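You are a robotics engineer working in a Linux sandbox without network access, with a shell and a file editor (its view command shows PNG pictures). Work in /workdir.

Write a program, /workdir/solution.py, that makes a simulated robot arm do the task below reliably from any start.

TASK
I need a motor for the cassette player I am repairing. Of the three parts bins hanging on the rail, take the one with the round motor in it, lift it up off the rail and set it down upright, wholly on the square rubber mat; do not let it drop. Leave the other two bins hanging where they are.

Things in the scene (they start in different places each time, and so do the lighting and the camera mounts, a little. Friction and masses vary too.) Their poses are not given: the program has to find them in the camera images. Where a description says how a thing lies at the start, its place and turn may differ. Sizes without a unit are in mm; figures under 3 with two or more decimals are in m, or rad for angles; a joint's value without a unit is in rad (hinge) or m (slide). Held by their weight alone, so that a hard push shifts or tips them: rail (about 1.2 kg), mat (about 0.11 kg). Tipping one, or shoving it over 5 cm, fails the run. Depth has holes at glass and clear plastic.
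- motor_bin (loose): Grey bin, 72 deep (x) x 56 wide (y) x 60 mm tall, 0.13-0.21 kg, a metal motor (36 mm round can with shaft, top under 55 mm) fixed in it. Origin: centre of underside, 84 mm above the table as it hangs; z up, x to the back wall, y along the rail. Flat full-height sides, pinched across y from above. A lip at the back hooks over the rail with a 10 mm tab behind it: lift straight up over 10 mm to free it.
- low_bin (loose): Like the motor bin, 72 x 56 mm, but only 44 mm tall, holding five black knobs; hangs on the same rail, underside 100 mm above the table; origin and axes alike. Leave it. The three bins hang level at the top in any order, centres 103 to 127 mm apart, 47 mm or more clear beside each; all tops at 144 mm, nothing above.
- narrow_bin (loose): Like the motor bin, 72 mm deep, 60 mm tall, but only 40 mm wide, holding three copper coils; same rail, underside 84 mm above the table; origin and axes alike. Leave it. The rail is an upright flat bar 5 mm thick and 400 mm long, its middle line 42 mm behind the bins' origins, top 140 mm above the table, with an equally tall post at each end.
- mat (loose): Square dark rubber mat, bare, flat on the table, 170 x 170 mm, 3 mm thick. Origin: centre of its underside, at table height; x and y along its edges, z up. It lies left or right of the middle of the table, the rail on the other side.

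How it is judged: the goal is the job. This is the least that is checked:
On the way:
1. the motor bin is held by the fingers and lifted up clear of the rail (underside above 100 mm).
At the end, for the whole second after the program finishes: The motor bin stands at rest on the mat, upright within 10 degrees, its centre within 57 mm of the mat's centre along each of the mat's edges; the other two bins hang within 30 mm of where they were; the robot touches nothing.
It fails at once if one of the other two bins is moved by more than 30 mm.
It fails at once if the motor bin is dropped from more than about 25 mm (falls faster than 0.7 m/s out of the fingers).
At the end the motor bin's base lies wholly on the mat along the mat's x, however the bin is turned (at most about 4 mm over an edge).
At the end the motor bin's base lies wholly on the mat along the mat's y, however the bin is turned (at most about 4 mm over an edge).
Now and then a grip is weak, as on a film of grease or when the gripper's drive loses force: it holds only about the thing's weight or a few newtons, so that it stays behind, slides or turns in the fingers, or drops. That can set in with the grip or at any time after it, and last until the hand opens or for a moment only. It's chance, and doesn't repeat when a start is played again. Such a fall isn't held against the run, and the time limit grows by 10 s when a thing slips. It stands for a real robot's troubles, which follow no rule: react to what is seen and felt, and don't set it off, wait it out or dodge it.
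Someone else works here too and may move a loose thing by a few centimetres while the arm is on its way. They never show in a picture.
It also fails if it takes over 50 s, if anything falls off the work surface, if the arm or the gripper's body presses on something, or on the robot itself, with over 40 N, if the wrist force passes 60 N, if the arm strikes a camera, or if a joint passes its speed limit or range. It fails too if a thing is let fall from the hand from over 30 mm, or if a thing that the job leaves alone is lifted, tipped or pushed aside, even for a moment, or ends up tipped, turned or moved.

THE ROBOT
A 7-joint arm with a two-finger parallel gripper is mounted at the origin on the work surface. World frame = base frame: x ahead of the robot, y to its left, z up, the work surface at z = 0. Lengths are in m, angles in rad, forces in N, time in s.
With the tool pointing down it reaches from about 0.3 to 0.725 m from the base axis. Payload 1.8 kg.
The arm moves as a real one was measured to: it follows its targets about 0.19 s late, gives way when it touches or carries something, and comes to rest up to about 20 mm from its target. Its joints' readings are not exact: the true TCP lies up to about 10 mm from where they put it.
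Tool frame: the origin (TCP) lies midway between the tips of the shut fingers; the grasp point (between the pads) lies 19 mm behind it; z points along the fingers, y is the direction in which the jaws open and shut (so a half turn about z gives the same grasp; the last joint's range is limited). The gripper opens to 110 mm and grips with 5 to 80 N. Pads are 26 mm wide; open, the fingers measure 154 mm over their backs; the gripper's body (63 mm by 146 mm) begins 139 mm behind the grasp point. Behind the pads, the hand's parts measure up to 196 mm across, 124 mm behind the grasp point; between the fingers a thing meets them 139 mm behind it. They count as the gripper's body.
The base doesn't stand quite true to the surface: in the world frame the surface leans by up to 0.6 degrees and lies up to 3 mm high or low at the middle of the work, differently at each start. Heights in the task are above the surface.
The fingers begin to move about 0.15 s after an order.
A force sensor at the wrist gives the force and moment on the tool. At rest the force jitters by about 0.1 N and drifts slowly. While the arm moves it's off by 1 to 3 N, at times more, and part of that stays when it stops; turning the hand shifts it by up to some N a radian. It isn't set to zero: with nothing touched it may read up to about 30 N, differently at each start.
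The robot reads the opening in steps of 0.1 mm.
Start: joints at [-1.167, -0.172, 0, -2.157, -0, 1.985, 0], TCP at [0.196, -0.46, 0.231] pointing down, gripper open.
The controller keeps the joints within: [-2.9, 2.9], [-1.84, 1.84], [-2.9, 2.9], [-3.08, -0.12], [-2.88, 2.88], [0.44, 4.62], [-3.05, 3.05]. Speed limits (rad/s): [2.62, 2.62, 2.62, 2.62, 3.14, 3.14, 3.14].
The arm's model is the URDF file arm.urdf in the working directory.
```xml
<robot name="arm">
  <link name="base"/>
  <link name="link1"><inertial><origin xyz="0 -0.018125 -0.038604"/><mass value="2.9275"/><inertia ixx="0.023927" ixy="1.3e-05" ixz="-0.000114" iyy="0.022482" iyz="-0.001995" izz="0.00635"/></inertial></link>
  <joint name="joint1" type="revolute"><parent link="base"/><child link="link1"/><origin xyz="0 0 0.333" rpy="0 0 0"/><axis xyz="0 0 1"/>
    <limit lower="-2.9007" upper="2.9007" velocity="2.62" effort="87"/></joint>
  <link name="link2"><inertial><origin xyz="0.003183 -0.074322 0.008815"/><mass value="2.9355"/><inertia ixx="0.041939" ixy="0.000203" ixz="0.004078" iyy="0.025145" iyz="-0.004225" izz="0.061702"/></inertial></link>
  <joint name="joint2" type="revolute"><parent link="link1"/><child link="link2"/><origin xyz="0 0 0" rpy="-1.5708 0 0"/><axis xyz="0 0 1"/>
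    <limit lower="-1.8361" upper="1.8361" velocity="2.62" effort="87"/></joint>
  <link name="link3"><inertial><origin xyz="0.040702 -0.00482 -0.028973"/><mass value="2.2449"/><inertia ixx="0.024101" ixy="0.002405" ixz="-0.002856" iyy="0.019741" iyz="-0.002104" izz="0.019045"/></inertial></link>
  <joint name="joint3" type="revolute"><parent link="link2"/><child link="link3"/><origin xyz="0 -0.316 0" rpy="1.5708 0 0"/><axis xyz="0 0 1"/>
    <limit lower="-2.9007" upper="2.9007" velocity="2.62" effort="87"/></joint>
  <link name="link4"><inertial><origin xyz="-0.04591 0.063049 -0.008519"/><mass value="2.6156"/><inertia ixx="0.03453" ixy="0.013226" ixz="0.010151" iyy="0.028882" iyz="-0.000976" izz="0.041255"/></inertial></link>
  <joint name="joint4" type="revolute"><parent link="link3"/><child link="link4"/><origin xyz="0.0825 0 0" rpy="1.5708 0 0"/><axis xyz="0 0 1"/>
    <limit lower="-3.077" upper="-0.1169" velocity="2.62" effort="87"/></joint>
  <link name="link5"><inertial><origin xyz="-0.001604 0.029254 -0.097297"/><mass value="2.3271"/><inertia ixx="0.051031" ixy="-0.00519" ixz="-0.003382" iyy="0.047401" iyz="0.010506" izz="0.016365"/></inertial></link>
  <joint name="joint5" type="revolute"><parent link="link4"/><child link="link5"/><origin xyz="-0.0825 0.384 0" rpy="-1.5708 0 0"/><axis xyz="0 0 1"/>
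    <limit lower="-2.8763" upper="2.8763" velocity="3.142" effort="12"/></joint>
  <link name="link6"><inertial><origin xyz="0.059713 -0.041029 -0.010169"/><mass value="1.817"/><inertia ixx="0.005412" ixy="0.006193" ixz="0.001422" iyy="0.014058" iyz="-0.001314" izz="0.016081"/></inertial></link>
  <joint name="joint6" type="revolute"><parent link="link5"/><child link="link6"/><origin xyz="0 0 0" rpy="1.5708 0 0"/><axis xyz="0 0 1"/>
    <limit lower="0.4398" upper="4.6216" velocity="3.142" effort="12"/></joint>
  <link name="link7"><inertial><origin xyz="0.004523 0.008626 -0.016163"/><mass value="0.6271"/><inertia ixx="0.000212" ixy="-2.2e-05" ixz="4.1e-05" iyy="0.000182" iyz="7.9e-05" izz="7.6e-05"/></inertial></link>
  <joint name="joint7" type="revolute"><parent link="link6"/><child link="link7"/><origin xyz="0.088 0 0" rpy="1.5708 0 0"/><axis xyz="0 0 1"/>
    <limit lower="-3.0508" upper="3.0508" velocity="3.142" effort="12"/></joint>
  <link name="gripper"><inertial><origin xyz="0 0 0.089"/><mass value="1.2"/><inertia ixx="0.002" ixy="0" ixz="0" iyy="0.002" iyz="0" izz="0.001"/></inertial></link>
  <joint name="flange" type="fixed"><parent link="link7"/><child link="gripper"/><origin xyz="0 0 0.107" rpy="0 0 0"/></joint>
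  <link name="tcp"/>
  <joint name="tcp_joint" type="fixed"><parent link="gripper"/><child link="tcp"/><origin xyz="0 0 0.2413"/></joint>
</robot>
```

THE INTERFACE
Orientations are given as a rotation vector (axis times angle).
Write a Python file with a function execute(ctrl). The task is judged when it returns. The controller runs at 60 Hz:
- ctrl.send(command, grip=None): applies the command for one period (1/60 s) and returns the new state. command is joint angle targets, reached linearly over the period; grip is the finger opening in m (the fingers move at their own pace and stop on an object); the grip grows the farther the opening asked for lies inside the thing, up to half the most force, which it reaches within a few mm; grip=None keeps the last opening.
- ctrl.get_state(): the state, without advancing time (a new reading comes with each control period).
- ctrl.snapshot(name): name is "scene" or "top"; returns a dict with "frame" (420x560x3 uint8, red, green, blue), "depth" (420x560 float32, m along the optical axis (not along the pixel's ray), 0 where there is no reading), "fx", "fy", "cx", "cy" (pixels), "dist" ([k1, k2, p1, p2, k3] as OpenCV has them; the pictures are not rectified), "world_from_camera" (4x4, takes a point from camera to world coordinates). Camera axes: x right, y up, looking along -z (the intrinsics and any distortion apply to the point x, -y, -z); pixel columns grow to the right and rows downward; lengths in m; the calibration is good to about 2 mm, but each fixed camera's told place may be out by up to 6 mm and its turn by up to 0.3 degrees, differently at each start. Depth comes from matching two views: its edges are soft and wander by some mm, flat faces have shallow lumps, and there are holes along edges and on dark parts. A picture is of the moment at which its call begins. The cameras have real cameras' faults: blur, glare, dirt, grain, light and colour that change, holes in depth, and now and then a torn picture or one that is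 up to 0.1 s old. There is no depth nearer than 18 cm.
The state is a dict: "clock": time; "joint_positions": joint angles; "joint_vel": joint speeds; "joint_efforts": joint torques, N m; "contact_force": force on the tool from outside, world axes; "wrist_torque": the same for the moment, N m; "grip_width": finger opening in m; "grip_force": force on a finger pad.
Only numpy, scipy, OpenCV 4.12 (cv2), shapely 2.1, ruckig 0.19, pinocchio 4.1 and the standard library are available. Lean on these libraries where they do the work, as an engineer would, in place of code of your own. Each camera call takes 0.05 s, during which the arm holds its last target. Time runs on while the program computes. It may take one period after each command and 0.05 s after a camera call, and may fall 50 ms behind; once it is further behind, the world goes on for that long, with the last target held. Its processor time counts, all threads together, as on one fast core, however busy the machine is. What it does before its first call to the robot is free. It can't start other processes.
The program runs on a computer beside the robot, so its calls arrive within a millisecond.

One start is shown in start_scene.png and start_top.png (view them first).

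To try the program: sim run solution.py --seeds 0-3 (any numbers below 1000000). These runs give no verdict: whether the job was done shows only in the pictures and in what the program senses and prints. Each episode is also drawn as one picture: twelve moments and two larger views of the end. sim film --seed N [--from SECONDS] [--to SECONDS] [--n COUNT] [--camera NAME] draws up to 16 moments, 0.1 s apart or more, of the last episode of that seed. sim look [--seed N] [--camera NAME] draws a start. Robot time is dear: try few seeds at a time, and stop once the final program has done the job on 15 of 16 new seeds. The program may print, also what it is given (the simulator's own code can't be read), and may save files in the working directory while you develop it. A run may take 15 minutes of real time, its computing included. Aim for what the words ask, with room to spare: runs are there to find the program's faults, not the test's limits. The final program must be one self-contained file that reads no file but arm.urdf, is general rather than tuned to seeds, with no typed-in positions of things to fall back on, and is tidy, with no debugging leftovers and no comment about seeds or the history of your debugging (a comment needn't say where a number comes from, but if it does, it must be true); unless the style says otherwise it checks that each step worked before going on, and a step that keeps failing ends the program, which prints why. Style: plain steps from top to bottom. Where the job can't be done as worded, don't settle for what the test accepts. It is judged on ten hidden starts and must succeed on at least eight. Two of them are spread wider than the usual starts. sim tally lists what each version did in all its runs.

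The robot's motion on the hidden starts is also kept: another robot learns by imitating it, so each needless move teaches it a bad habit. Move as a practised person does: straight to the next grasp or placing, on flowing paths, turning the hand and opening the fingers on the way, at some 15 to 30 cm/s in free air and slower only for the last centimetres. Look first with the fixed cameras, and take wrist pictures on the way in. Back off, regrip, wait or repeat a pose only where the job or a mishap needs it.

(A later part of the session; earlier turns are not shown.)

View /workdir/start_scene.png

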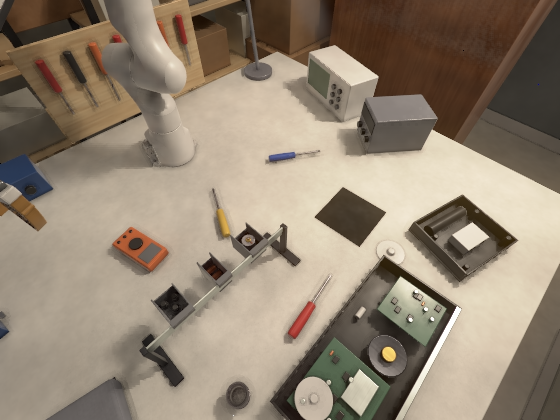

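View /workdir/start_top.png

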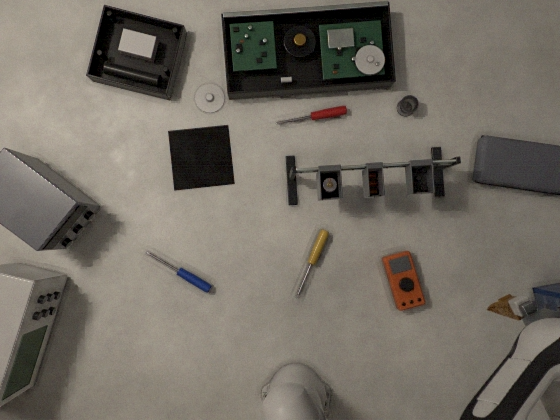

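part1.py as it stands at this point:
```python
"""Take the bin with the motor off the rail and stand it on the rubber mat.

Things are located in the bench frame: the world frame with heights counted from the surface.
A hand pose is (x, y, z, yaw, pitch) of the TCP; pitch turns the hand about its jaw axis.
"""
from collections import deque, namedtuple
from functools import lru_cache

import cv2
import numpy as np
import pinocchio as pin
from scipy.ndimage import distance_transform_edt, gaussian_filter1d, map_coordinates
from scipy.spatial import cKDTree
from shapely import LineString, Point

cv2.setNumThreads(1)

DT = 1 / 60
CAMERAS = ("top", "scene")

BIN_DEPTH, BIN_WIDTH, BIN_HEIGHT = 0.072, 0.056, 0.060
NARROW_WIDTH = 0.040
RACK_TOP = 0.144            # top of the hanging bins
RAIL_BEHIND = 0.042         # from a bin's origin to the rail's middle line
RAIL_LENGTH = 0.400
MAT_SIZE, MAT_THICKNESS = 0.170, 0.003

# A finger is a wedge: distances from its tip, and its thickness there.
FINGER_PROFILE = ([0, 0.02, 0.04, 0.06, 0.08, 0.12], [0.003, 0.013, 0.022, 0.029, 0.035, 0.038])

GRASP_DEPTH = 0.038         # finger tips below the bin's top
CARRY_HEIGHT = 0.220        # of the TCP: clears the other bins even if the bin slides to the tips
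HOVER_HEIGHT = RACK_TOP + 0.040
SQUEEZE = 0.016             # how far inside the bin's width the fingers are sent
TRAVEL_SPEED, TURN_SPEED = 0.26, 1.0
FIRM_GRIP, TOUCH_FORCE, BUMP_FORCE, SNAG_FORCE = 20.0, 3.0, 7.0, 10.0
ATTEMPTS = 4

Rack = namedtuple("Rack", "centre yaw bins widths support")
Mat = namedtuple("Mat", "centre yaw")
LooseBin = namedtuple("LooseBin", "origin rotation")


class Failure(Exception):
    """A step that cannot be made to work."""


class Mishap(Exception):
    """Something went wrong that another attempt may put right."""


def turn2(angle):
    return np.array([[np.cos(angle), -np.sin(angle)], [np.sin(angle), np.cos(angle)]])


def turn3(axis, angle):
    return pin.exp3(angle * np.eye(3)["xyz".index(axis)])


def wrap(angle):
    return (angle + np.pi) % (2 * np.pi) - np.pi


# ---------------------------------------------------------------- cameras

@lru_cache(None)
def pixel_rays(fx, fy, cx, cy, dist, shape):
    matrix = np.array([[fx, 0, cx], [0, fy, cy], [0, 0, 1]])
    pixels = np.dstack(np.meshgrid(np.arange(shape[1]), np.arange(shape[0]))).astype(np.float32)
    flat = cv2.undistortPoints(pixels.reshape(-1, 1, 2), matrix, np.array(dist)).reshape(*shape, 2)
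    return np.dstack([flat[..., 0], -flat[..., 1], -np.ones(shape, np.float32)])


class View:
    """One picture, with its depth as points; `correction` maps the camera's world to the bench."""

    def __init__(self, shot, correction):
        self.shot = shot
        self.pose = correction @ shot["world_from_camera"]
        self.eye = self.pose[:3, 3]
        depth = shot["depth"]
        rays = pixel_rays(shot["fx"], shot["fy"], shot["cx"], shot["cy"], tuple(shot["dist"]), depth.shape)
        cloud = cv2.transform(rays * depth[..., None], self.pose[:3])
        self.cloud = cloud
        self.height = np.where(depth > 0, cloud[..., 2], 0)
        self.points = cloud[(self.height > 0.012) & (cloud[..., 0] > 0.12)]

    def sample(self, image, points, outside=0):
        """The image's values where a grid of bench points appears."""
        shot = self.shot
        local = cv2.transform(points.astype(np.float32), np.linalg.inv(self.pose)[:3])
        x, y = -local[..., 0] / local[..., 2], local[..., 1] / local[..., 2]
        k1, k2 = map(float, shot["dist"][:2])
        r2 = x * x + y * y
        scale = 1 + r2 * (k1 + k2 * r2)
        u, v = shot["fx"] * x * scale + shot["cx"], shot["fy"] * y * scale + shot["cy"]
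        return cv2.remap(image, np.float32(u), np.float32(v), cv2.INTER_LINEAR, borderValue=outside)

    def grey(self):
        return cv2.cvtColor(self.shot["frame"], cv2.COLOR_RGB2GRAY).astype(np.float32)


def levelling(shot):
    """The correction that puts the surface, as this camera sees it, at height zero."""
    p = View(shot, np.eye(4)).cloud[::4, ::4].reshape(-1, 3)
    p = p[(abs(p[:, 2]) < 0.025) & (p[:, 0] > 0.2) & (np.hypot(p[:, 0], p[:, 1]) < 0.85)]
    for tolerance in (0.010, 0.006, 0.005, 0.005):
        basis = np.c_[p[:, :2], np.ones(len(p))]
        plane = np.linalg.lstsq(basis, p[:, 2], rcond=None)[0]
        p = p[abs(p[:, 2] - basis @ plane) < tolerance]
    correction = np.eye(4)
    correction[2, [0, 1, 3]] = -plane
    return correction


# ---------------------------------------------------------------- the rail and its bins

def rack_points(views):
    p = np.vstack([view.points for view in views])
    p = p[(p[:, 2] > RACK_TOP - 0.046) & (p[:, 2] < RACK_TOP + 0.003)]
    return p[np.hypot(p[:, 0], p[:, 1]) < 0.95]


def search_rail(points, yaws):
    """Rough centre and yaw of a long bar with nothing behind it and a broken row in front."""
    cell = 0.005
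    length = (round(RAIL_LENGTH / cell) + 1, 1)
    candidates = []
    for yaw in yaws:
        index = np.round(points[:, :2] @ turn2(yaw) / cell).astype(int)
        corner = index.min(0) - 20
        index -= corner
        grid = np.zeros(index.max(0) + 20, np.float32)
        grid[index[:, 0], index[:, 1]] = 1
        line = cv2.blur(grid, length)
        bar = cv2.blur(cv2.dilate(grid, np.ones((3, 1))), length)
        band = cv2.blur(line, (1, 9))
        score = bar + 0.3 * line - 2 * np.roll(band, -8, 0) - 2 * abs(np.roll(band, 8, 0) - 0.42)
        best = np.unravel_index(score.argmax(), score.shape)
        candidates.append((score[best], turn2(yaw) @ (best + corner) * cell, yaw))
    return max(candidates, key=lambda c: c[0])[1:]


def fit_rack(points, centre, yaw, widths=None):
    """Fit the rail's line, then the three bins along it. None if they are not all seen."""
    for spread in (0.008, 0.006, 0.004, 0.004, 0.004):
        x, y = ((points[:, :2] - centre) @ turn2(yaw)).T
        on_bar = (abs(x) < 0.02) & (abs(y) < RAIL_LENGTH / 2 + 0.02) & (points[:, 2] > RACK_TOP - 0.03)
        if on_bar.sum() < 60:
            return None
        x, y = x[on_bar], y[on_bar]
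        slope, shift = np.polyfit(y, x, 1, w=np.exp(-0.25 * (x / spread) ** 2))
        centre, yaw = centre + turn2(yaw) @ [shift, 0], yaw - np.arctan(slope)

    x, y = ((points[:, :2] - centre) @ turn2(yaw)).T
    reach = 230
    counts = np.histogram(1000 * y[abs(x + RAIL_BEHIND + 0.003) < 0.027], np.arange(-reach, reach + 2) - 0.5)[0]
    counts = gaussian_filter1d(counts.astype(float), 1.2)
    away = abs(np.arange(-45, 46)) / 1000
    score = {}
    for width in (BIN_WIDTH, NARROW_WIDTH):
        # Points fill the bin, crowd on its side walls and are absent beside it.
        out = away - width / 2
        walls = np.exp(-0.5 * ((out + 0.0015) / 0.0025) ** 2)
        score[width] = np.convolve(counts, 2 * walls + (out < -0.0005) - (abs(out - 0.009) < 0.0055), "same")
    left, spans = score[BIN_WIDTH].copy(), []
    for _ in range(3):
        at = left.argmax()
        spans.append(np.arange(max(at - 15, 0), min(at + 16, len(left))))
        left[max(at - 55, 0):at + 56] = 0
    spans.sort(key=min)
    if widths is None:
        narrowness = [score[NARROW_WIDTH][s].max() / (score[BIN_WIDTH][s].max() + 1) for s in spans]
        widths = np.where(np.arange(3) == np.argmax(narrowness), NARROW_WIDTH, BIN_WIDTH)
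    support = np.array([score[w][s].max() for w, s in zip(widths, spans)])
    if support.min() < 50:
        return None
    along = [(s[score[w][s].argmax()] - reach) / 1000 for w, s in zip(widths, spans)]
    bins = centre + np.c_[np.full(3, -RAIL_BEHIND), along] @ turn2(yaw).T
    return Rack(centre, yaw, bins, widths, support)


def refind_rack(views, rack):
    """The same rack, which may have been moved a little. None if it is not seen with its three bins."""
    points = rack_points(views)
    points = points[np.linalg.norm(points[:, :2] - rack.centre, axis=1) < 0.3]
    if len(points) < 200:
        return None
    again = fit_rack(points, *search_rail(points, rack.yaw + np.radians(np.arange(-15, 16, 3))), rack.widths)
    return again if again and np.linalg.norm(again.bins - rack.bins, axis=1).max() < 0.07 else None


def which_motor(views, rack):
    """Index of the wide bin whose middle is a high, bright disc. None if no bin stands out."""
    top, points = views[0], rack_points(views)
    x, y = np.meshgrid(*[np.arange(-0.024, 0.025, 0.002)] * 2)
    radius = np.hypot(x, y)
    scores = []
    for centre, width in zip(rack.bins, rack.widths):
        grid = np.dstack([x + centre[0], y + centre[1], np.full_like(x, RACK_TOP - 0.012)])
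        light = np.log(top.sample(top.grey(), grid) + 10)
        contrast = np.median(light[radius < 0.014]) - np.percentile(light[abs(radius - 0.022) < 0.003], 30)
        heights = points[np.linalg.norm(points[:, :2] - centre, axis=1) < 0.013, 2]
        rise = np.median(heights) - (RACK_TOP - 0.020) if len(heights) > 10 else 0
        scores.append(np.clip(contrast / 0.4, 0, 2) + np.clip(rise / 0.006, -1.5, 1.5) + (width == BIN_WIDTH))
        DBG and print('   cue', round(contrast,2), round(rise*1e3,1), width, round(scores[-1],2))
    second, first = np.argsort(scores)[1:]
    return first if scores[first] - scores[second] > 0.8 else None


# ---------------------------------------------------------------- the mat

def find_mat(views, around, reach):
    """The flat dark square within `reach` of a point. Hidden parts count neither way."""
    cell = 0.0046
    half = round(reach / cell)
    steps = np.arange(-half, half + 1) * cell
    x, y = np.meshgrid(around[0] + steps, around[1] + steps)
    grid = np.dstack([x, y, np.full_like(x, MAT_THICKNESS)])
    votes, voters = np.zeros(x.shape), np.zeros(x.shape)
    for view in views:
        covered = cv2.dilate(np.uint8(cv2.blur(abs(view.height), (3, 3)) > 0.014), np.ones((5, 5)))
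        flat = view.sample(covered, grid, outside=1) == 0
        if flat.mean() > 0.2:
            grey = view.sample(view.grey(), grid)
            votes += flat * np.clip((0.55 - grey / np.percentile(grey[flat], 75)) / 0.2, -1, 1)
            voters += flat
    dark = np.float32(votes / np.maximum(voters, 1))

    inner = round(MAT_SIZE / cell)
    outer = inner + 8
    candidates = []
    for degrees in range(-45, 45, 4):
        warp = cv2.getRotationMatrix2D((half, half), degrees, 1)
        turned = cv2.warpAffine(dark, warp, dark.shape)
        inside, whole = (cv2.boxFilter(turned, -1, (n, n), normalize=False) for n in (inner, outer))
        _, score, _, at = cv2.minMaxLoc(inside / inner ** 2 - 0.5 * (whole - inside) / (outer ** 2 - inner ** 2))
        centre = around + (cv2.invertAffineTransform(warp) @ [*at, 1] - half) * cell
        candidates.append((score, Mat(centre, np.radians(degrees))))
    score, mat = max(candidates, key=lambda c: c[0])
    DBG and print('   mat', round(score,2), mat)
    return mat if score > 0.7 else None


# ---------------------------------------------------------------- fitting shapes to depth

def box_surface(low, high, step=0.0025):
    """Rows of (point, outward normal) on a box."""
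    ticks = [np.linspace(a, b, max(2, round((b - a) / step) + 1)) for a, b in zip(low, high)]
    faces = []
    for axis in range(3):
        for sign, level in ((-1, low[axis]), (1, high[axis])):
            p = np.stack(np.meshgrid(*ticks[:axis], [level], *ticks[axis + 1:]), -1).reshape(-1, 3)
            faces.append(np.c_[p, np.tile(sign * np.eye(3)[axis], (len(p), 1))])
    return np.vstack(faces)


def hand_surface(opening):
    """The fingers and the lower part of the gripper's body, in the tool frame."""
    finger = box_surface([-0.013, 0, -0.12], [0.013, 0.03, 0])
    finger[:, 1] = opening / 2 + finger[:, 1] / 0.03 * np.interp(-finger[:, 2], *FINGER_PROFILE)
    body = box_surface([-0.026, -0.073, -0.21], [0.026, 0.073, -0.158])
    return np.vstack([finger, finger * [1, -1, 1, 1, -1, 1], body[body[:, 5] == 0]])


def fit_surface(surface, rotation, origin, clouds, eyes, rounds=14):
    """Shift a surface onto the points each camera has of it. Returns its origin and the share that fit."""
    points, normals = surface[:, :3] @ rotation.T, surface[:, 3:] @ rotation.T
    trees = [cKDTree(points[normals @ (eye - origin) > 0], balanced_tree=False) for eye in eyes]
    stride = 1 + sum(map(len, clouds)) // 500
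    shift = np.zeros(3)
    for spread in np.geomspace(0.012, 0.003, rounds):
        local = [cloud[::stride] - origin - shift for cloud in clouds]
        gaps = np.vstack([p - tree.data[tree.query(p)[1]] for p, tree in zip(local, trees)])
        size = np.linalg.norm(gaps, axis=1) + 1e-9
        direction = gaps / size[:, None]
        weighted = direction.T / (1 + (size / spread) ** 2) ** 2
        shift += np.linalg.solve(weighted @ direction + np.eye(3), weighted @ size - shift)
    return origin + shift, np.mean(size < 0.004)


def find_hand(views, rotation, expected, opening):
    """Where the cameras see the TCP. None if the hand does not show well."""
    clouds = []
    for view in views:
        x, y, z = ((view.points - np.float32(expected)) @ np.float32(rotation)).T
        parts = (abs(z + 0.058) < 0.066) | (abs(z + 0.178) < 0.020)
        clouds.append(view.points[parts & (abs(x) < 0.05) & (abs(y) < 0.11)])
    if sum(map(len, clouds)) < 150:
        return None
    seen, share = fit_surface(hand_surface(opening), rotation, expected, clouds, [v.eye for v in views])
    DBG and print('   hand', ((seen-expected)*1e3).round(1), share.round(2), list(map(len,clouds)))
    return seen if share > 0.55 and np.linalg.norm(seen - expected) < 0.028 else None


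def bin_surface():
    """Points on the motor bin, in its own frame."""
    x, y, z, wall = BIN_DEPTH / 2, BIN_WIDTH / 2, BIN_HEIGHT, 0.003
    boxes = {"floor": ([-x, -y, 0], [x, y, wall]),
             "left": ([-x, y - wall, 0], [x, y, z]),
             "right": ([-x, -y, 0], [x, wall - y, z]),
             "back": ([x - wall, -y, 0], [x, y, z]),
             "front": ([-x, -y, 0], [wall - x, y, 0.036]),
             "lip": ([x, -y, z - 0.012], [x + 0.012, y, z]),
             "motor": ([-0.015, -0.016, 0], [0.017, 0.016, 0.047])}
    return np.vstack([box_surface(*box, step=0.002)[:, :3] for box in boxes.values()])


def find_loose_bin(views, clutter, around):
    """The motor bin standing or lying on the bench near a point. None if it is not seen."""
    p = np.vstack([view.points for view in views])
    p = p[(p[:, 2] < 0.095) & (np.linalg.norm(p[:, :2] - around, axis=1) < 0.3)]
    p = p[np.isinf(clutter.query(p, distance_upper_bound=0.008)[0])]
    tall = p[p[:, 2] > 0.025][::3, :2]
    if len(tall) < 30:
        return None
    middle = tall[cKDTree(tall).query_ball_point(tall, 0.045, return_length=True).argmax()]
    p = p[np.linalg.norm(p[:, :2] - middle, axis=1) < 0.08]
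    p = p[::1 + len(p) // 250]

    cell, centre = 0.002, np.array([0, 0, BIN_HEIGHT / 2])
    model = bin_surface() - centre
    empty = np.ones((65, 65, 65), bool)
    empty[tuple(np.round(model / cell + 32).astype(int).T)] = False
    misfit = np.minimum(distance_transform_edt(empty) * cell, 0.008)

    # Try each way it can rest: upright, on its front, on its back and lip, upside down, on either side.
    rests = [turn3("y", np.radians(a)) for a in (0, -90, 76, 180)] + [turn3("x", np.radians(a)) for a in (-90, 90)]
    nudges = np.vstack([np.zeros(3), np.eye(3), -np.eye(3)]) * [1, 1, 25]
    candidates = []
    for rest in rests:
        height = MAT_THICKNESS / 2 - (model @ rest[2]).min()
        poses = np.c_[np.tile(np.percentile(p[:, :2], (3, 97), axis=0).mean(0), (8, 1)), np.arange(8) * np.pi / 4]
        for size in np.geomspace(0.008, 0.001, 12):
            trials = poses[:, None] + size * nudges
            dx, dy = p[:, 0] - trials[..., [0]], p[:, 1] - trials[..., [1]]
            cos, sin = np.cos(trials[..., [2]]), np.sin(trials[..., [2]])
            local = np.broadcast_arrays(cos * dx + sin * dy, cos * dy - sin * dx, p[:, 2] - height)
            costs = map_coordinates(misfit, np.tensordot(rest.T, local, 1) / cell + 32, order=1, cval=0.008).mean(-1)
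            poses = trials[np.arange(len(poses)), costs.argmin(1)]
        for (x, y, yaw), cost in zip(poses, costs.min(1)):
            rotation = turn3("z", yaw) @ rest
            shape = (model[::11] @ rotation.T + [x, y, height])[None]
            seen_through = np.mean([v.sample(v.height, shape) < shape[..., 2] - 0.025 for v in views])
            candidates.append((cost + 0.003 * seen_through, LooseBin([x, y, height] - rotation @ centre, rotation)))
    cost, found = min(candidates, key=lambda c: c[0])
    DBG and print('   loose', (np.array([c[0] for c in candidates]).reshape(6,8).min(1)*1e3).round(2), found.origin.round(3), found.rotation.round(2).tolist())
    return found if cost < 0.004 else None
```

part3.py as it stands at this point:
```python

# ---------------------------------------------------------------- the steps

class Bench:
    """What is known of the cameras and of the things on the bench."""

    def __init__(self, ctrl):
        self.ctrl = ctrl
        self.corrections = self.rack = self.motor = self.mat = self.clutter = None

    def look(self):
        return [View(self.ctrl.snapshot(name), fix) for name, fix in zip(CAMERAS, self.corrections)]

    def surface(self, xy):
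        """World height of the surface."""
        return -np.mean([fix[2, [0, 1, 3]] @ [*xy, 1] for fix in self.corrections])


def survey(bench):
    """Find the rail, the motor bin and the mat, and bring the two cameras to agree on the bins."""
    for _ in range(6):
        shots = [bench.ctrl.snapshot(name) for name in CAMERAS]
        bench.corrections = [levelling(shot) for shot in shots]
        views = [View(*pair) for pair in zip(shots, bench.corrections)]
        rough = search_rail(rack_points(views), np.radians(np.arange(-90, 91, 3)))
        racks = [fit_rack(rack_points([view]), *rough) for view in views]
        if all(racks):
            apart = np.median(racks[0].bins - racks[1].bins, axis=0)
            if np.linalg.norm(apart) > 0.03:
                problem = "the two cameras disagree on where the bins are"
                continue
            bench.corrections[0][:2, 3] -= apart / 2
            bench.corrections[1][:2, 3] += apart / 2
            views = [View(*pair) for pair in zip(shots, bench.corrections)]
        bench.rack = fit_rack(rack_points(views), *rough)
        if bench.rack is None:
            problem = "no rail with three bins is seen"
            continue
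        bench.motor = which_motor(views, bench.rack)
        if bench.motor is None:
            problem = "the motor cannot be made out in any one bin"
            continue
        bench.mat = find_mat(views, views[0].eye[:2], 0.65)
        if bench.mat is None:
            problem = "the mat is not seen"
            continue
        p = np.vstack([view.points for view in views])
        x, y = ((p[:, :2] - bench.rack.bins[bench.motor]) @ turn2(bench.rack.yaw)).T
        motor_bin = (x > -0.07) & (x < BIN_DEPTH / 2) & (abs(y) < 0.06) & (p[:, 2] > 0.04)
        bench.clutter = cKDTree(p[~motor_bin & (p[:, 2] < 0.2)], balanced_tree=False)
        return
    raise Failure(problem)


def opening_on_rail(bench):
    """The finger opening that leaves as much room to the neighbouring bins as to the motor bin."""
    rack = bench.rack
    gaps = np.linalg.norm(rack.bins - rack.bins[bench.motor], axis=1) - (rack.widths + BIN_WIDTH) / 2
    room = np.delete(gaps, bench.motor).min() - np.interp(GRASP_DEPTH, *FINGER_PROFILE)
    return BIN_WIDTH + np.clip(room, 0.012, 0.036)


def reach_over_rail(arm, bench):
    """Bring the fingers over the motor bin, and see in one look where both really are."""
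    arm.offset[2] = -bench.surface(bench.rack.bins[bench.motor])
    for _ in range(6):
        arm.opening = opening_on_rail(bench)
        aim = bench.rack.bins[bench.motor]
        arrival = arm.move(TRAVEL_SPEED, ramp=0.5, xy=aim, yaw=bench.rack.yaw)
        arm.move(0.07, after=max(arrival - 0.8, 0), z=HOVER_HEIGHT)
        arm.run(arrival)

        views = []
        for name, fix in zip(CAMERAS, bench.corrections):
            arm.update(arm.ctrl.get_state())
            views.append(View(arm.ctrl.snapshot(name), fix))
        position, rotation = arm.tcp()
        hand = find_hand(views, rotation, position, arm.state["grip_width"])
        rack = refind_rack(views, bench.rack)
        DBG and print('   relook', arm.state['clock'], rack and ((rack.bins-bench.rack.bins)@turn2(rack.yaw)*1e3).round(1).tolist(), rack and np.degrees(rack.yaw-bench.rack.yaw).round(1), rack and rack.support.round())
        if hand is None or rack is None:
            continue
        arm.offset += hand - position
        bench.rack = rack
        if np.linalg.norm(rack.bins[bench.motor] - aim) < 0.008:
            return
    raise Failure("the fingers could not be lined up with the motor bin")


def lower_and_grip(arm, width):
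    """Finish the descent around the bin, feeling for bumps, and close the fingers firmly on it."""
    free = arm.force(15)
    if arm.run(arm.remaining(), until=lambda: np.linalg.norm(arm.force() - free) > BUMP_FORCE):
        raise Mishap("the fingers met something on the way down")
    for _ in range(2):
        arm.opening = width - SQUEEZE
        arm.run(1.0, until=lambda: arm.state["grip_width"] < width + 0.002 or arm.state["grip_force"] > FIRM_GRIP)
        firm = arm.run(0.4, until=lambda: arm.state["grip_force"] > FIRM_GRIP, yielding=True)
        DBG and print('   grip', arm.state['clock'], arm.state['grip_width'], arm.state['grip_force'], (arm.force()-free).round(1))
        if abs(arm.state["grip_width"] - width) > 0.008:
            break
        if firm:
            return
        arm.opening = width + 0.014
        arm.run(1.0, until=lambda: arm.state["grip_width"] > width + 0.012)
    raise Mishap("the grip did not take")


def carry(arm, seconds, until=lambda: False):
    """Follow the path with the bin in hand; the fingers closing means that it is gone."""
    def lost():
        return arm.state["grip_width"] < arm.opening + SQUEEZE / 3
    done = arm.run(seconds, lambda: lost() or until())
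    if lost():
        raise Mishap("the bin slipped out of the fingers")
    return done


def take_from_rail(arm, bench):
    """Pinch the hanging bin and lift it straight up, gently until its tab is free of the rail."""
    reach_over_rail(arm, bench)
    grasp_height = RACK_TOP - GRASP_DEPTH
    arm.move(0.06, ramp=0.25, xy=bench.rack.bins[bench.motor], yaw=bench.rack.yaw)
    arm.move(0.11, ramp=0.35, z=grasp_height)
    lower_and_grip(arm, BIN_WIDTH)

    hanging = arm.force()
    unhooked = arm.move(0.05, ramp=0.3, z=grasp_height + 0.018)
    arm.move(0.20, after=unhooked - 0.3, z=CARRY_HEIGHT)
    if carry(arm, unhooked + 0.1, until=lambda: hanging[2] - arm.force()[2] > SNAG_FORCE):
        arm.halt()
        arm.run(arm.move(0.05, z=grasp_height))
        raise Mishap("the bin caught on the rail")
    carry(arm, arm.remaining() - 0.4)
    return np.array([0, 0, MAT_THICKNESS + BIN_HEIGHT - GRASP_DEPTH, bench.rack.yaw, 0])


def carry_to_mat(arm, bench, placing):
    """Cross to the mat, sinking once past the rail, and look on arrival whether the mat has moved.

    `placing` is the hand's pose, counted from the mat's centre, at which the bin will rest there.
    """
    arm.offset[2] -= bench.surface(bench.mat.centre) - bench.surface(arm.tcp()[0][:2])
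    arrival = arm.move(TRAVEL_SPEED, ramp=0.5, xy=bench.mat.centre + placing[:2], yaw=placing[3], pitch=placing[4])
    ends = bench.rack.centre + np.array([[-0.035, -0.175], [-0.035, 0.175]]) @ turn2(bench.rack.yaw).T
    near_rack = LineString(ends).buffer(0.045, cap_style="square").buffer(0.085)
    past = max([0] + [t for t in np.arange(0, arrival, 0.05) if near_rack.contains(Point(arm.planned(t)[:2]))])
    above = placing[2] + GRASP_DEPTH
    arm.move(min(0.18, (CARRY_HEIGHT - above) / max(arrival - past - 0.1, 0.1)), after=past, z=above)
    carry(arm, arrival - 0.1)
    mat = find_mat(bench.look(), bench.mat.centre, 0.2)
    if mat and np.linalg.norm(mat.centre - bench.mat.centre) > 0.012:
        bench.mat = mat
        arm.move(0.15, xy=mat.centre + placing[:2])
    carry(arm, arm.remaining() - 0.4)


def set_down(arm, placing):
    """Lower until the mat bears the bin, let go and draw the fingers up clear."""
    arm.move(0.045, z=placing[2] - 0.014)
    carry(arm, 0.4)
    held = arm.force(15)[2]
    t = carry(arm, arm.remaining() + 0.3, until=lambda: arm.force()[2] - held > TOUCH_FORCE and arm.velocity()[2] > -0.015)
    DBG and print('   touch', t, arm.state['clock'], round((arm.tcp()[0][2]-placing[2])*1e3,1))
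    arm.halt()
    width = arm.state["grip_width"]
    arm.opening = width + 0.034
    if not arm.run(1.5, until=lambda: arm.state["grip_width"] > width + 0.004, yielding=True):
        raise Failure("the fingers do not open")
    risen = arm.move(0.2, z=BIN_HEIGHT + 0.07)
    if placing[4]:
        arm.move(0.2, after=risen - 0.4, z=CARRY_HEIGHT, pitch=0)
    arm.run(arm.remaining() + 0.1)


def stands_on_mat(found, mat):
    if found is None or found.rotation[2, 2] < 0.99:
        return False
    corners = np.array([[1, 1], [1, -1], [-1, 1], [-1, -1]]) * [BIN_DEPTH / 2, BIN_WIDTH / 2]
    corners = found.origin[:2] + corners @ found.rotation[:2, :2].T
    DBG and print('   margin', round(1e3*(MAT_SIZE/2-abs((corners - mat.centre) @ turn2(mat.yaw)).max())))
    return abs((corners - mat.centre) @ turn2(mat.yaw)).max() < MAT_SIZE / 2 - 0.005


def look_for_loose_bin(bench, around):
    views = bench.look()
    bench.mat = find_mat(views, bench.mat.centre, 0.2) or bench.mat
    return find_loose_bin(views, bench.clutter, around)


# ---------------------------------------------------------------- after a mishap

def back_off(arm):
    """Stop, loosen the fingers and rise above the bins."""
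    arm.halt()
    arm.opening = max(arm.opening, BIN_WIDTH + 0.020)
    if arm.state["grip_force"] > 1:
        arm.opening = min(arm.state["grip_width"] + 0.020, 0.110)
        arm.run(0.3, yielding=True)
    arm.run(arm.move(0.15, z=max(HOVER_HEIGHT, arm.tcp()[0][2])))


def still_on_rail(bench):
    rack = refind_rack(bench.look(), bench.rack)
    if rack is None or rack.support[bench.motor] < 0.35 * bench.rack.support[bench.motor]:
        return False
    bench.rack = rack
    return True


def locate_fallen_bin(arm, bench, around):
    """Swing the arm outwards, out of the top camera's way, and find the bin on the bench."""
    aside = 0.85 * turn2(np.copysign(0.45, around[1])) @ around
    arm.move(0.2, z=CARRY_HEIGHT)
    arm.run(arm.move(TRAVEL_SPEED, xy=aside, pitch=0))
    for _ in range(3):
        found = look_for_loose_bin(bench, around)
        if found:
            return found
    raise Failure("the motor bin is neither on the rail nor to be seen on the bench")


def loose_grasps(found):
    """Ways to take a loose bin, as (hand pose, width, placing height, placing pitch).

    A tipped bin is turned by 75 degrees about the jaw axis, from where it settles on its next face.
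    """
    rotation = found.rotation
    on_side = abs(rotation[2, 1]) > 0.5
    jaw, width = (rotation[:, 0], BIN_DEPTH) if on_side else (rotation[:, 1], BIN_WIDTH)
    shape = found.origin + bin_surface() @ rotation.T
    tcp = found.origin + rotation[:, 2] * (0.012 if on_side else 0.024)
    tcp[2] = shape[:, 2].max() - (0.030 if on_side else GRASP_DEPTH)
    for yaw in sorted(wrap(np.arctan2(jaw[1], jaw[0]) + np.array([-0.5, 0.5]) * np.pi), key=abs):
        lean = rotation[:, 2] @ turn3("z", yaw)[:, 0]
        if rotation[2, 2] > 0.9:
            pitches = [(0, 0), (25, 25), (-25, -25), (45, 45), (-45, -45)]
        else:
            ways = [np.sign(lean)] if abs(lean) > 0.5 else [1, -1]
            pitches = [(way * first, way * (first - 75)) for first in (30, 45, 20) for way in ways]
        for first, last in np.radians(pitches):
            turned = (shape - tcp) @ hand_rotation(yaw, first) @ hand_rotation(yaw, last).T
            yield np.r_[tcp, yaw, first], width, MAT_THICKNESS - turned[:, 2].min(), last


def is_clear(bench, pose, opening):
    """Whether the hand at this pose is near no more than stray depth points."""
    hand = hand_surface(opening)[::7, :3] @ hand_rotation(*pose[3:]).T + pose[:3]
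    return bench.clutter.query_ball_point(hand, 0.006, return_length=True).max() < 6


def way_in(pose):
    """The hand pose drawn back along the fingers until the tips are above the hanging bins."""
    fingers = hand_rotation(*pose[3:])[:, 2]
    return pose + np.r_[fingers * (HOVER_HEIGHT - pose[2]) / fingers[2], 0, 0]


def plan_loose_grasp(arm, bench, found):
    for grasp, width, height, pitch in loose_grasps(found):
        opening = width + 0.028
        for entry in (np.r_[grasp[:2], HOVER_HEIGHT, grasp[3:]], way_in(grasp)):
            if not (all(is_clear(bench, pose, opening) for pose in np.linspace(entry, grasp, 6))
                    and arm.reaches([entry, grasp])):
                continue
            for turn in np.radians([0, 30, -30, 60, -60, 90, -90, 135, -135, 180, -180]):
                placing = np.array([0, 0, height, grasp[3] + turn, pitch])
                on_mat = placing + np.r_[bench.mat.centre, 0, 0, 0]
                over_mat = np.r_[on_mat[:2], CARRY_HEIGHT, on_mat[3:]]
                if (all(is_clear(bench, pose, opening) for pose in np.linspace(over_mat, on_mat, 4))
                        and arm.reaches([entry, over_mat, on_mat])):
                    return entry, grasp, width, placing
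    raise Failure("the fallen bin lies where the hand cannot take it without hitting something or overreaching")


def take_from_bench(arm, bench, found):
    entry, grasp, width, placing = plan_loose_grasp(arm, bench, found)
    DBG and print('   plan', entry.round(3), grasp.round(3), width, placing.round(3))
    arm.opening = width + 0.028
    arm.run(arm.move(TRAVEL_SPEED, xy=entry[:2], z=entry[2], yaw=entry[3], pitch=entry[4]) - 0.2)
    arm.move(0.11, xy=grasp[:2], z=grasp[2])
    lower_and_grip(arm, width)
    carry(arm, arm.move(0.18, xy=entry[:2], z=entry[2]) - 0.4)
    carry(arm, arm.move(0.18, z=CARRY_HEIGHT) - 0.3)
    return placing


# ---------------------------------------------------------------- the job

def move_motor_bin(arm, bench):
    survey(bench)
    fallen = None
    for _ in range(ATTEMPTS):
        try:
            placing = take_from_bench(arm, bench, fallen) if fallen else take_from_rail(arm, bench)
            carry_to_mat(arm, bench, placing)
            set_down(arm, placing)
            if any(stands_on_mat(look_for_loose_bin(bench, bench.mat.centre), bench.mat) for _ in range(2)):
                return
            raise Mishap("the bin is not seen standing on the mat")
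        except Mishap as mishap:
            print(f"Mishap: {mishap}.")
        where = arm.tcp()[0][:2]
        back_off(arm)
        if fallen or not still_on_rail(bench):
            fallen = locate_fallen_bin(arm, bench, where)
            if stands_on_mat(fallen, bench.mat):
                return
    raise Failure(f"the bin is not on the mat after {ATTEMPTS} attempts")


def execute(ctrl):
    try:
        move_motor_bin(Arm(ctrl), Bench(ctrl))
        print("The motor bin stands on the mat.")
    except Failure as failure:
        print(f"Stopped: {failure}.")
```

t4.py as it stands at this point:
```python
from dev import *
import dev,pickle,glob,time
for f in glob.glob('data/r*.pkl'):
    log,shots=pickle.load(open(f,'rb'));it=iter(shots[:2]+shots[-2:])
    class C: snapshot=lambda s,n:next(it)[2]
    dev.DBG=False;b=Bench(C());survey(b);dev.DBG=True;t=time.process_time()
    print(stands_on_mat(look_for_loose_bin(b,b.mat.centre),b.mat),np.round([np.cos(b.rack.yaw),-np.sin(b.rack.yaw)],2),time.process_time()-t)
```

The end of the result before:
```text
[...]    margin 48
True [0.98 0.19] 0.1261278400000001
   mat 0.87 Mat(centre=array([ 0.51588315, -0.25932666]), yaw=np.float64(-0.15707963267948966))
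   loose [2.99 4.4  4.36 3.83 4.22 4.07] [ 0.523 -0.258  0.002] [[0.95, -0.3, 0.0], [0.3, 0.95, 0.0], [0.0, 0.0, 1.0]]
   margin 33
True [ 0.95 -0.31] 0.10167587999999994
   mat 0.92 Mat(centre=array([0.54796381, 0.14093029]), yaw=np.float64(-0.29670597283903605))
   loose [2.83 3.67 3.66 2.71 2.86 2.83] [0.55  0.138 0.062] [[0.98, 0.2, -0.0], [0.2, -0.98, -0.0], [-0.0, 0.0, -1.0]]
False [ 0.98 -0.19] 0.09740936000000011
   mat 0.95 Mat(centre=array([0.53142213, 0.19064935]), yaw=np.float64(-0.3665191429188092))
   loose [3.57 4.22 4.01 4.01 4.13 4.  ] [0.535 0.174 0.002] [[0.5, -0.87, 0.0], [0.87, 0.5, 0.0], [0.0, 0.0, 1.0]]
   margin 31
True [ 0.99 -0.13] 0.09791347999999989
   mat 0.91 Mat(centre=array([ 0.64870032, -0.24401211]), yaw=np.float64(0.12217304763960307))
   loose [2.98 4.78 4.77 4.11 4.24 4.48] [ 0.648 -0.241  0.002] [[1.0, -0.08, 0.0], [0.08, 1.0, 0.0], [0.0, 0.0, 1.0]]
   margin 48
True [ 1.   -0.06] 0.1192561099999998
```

```bash
cd /workdir; python3 - <<'E'
s=open('part1.py').read()
s=s.replace("import distance_transform_edt, gaussian_filter1d, map_coordinates","import gaussian_filter1d\nfrom scipy.optimize import minimize")
s=s.replace('"LooseBin", "origin rotation"','"LooseBin", "origin rotation misfit"')
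s=s[:s.index("def bin_surface")]+'''# ---------------------------------------------------------------- the bin off the rail

def bin_boxes():
    """The motor bin as boxes (low corner, high corner) in its own frame."""
    x, y, z, wall = BIN_DEPTH / 2, BIN_WIDTH / 2, BIN_HEIGHT, 0.003
    return np.array([([-x, -y, 0], [x, y, wall]),                   # floor
                     ([-x, y - wall, 0], [x, y, z]),                # sides
                     ([-x, -y, 0], [x, wall - y, z]),
                     ([x - wall, -y, 0], [x, y, z]),                # back
                     ([-x, -y, 0], [wall - x, y, 0.036]),           # front
                     ([x, -y, z - 0.012], [x + 0.012, y, z]),       # lip
                     ([-0.016, -0.016, 0], [0.016, 0.016, 0.047])], np.float32)     # motor


def bin_corners(rotation):
    return np.array([corner for box in bin_boxes() for corner in product(*box.T)]) @ rotation.T


class Patch:
    """The part of a depth picture around a point, to hold drawings of the bin against."""

    BLUR = SIG      # of the cameras' depth, in pixels

    def __init__(self, view, xy):
        u, v = np.round(view.pixels(np.array([[[*xy, BIN_HEIGHT / 2]]]))).ravel().astype(int)
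        half = round(0.08 * view.shot["fx"] / np.linalg.norm(view.eye - [*xy, 0]))
        u, v = np.clip([u, v], half, np.array(view.height.shape[::-1]) - half)
        window = np.s_[v - half:v + half, u - half:u + half]
        self.eye, self.depth = view.eye, view.shot["depth"][window]
        self.rays = np.float32(view.pose[:3, :3] @ view.rays[window].reshape(-1, 3).T)
        hidden = cv2.dilate(np.uint8(view.height[window] > 0.095), np.ones((9, 9)))
        self.usable = (self.depth > 0) & (hidden == 0)
        self.bare = np.float32((MAT_THICKNESS / 2 - self.eye[2]) / self.rays[2])
        self.boxes = bin_boxes()

    def draw(self, origin, rotation):
        start = np.float32((self.eye - origin) @ rotation)
        crossings = (self.boxes - start)[..., None] / (np.float32(rotation.T) @ self.rays + 1e-12)
        enter, leave = crossings.min(1).max(1), crossings.max(1).min(1)
        return np.where(enter < leave, enter, self.bare).min(0)

    def error(self, drawn):
        soft = cv2.GaussianBlur(drawn.reshape(self.depth.shape), (0, 0), self.BLUR)
        return float(np.minimum((soft - self.depth)[self.usable] ** 2, 0.025 ** 2).sum())


def fit_loose_bin(views, xy, rotations):
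    """Slide and turn the bin on the bench from each rotation, and keep what explains the depth best.

    The misfit is 0 for a perfect match and 1 for one that is no better than a bare bench.
    """
    patches = [Patch(view, xy) for view in views]
    bare = sum(patch.error(patch.bare) for patch in patches)

    def refined(start, spread, tries):
        middle = start.origin + start.rotation[:, 2] * BIN_HEIGHT / 2

        def moved(step):
            rotation = turn3("z", 25 * step[2]) @ start.rotation
            origin = middle + [*step[:2], 0] - rotation[:, 2] * BIN_HEIGHT / 2
            error = sum(patch.error(patch.draw(origin, rotation)) for patch in patches)
            return LooseBin(origin, rotation, (error + 0.005) / (bare + 0.005))

        options = {"initial_simplex": spread * np.eye(4, 3), "maxfev": tries, "xatol": 0.001, "fatol": 1}
        return moved(minimize(lambda step: moved(step).misfit, np.zeros(3), method="Nelder-Mead", options=options).x)

    fits = []
    for rotation in rotations:
        corners = bin_corners(rotation)
        low, high = corners.min(0), corners.max(0)
        origin = np.r_[xy - (low + high)[:2] / 2, MAT_THICKNESS / 2 - low[2]]
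        fits.append(refined(LooseBin(origin, rotation, 1), 0.008, 16))
    fits = [refined(fit, 0.005, 45) for fit in sorted(fits, key=lambda fit: fit.misfit)[:12]]
    DBG and print('   loose', [(round(f.misfit,3), f.rotation[2].round(1).tolist()) for f in sorted(fits,key=lambda f:f.misfit)[:4]], min(fits, key=lambda fit: fit.misfit).origin.round(3), min(fits, key=lambda fit: fit.misfit).rotation[0].round(2))
    return min(fits, key=lambda fit: fit.misfit)


def find_loose_bin(views, clutter, around, upright_at=None):
    """The motor bin on the bench near a point, upright at about a given yaw or resting in any way."""
    p = np.vstack([view.points for view in views])
    p = p[(p[:, 2] > 0.022) & (p[:, 2] < 0.085) & (np.linalg.norm(p[:, :2] - around, axis=1) < 0.3)]
    p = p[np.isinf(clutter.query(p, distance_upper_bound=0.008)[0]), :2]
    p = np.unique(np.round(p / 0.004), axis=0) * 0.004
    if len(p) < 30:
        return None
    densest = p[cKDTree(p).query_ball_point(p, 0.04, return_length=True).argmax()]
    middle = np.percentile(p[np.linalg.norm(p - densest, axis=1) < 0.07], (8, 92), axis=0).mean(0)
    if upright_at is None:
        # Upright, on its front, on its back and lip, upside down, on either side.
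        rests = [turn3(axis, np.radians(angle)) for axis, angle in zip("yyyyxx", (0, -90, 76, 180, -90, 90))]
        rotations = [turn3("z", yaw) @ rest for rest in rests for yaw in np.arange(8) * np.pi / 4]
    else:
        rotations = [turn3("z", upright_at)]
    found = fit_loose_bin(views, middle, rotations)
    return found if found.misfit < 0.5 else None

'''
s=s.replace("from functools import lru_cache","from functools import lru_cache\nfrom itertools import product").replace("BLUR = SIG","BLUR = 1.8")
a=s.index("        rays = pixel_rays");b=s.index("    def grey")
s=s[:a]+'''        self.rays = pixel_rays(shot["fx"], shot["fy"], shot["cx"], shot["cy"], tuple(shot["dist"]), depth.shape)
        self.cloud = cv2.transform(self.rays * depth[..., None], self.pose[:3])
        self.height = np.where(depth > 0, self.cloud[..., 2], 0)
        self.points = self.cloud[(self.height > 0.012) & (self.cloud[..., 0] > 0.12)]

    def pixels(self, points):
        """Columns and rows at which a grid of bench points appears."""
        shot = self.shot
        local = cv2.transform(points.astype(np.float32), np.linalg.inv(self.pose)[:3])
        x, y = -local[..., 0] / local[..., 2], local[..., 1] / local[..., 2]
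        r2 = x * x + y * y
        scale = 1 + r2 * (shot["dist"][0] + shot["dist"][1] * r2)
        return np.float32(shot["fx"] * x * scale + shot["cx"]), np.float32(shot["fy"] * y * scale + shot["cy"])

    def sample(self, image, points, outside=0):
        return cv2.remap(image, *self.pixels(points), cv2.INTER_LINEAR, borderValue=outside)

'''+s[b:]
open('part1.py','w').write(s)
s=open('part3.py').read()
s=s.replace("bin_surface() @ rotation.T","bin_corners(rotation)").replace("def look_for_loose_bin(bench, around):","def look_for_loose_bin(bench, around, upright_at=None):").replace("bench.clutter, around)","bench.clutter, around, upright_at)")
s=s.replace("if any(stands_on_mat(look_for_loose_bin(bench, bench.mat.centre), bench.mat) for _ in range(2)):","upright_at = None if fallen else placing[3]\n            if any(stands_on_mat(look_for_loose_bin(bench, bench.mat.centre, yaw), bench.mat) for yaw in (upright_at, None)):")
open('part3.py','w').write(s)
E
cat part1.py part2.py part3.py tail.py > dev.py
sed -i 's/^for f in glob/import sys;Patch.BLUR=float(sys.argv[1])\n&/' t4.py
for b in 1.2 1.6 2.0 2.5; do echo $b $(OMP_NUM_THREADS=1 python3 t4.py $b | grep loose | cut -c12-16); done; OMP_NUM_THREADS=1 python3 t4.py 1.8 | grep -v mat
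```

```text
1.2 0.172 0.176 0.209 0.188 0.131 0.126 0.156 0.214 0.124
1.6 0.209 0.183 0.24, 0.217 0.15, 0.15, 0.172 0.254 0.151
2.0 0.255 0.211 0.285 0.266 0.185 0.187 0.214 0.323 0.191
2.5 0.281 0.256 0.346 0.344 0.236 0.247 0.295 0.424 0.244
   loose [(0.228, [0.0, 0.0, 1.0]), (0.265, [0.0, 1.0, 0.0]), (0.265, [0.0, 1.0, 0.0]), (0.287, [0.0, 1.0, 0.0])] [ 0.598 -0.26   0.002] [0.91 0.42 0.  ]
   margin 35
True [0.93 0.37] 0.36128607
   loose [(0.195, [0.0, 0.0, 1.0]), (0.199, [0.0, 0.0, 1.0]), (0.499, [0.0, -1.0, 0.0]), (0.506, [0.0, -1.0, 0.0])] [ 0.617 -0.213  0.002] [0.92 0.39 0.  ]
   margin 38
True [0.92 0.38] 0.34160856000000006
   loose [(0.26, [0.0, 0.0, 1.0]), (0.263, [0.0, 0.0, 1.0]), (0.481, [0.0, 0.0, 1.0]), (0.498, [0.0, 1.0, 0.0])] [0.581 0.238 0.002] [0.78 0.62 0.  ]
   margin 38
True [0.78 0.62] 0.325903429
   loose [(0.239, [0.0, 0.0, 1.0]), (0.239, [0.0, 0.0, 1.0]), (0.385, [0.0, -1.0, 0.0]), (0.387, [0.0, -1.0, 0.0])] [0.609 0.252 0.002] [ 0.95 -0.3   0.  ]
   margin 45
True [ 0.95 -0.31] 0.3019809200000003
   loose [(0.164, [0.0, 0.0, 1.0]), (0.166, [0.0, 0.0, 1.0]), (0.363, [0.0, -1.0, 0.0]), (0.364, [0.0, -1.0, 0.0])] [ 0.637 -0.287  0.002] [0.98 0.19 0.  ]
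   margin 47
True [0.98 0.19] 0.35685520000000004
   loose [(0.168, [0.0, 0.0, 1.0]), (0.17, [0.0, 0.0, 1.0]), (0.379, [0.0, -1.0, 0.0]), (0.386, [0.0, 1.0, 0.0])] [ 0.523 -0.257  0.002] [ 0.95 -0.32  0.  ]
   margin 33
True [ 0.95 -0.31] 0.35323696000000027
   loose [(0.193, [0.0, 0.0, 1.0]), (0.311, [0.0, -1.0, 0.0]), (0.321, [-0.0, 0.0, -1.0]), (0.346, [0.0, 1.0, 0.0])] [0.542 0.138 0.002] [ 0.99 -0.16  0.  ]
   margin 36
True [ 0.98 -0.19] 0.3300031400000001
   loose [(0.284, [0.0, 0.0, 1.0]), (0.462, [-0.0, 0.0, -1.0]), (0.478, [0.0, -1.0, 0.0]), (0.499, [0.0, 0.0, 1.0])] [0.524 0.185 0.002] [ 0.98 -0.19  0.  ]
   margin 35
True [ 0.99 -0.13] 0.3223667100000003
   loose [(0.166, [0.0, 0.0, 1.0]), (0.169, [0.0, 0.0, 1.0]), (0.318, [0.0, -1.0, 0.0]), (0.34, [0.0, -1.0, 0.0])] [ 0.65  -0.241  0.002] [ 1.   -0.08  0.  ]
   margin 47
True [ 1.   -0.06] 0.3854287799999998
```

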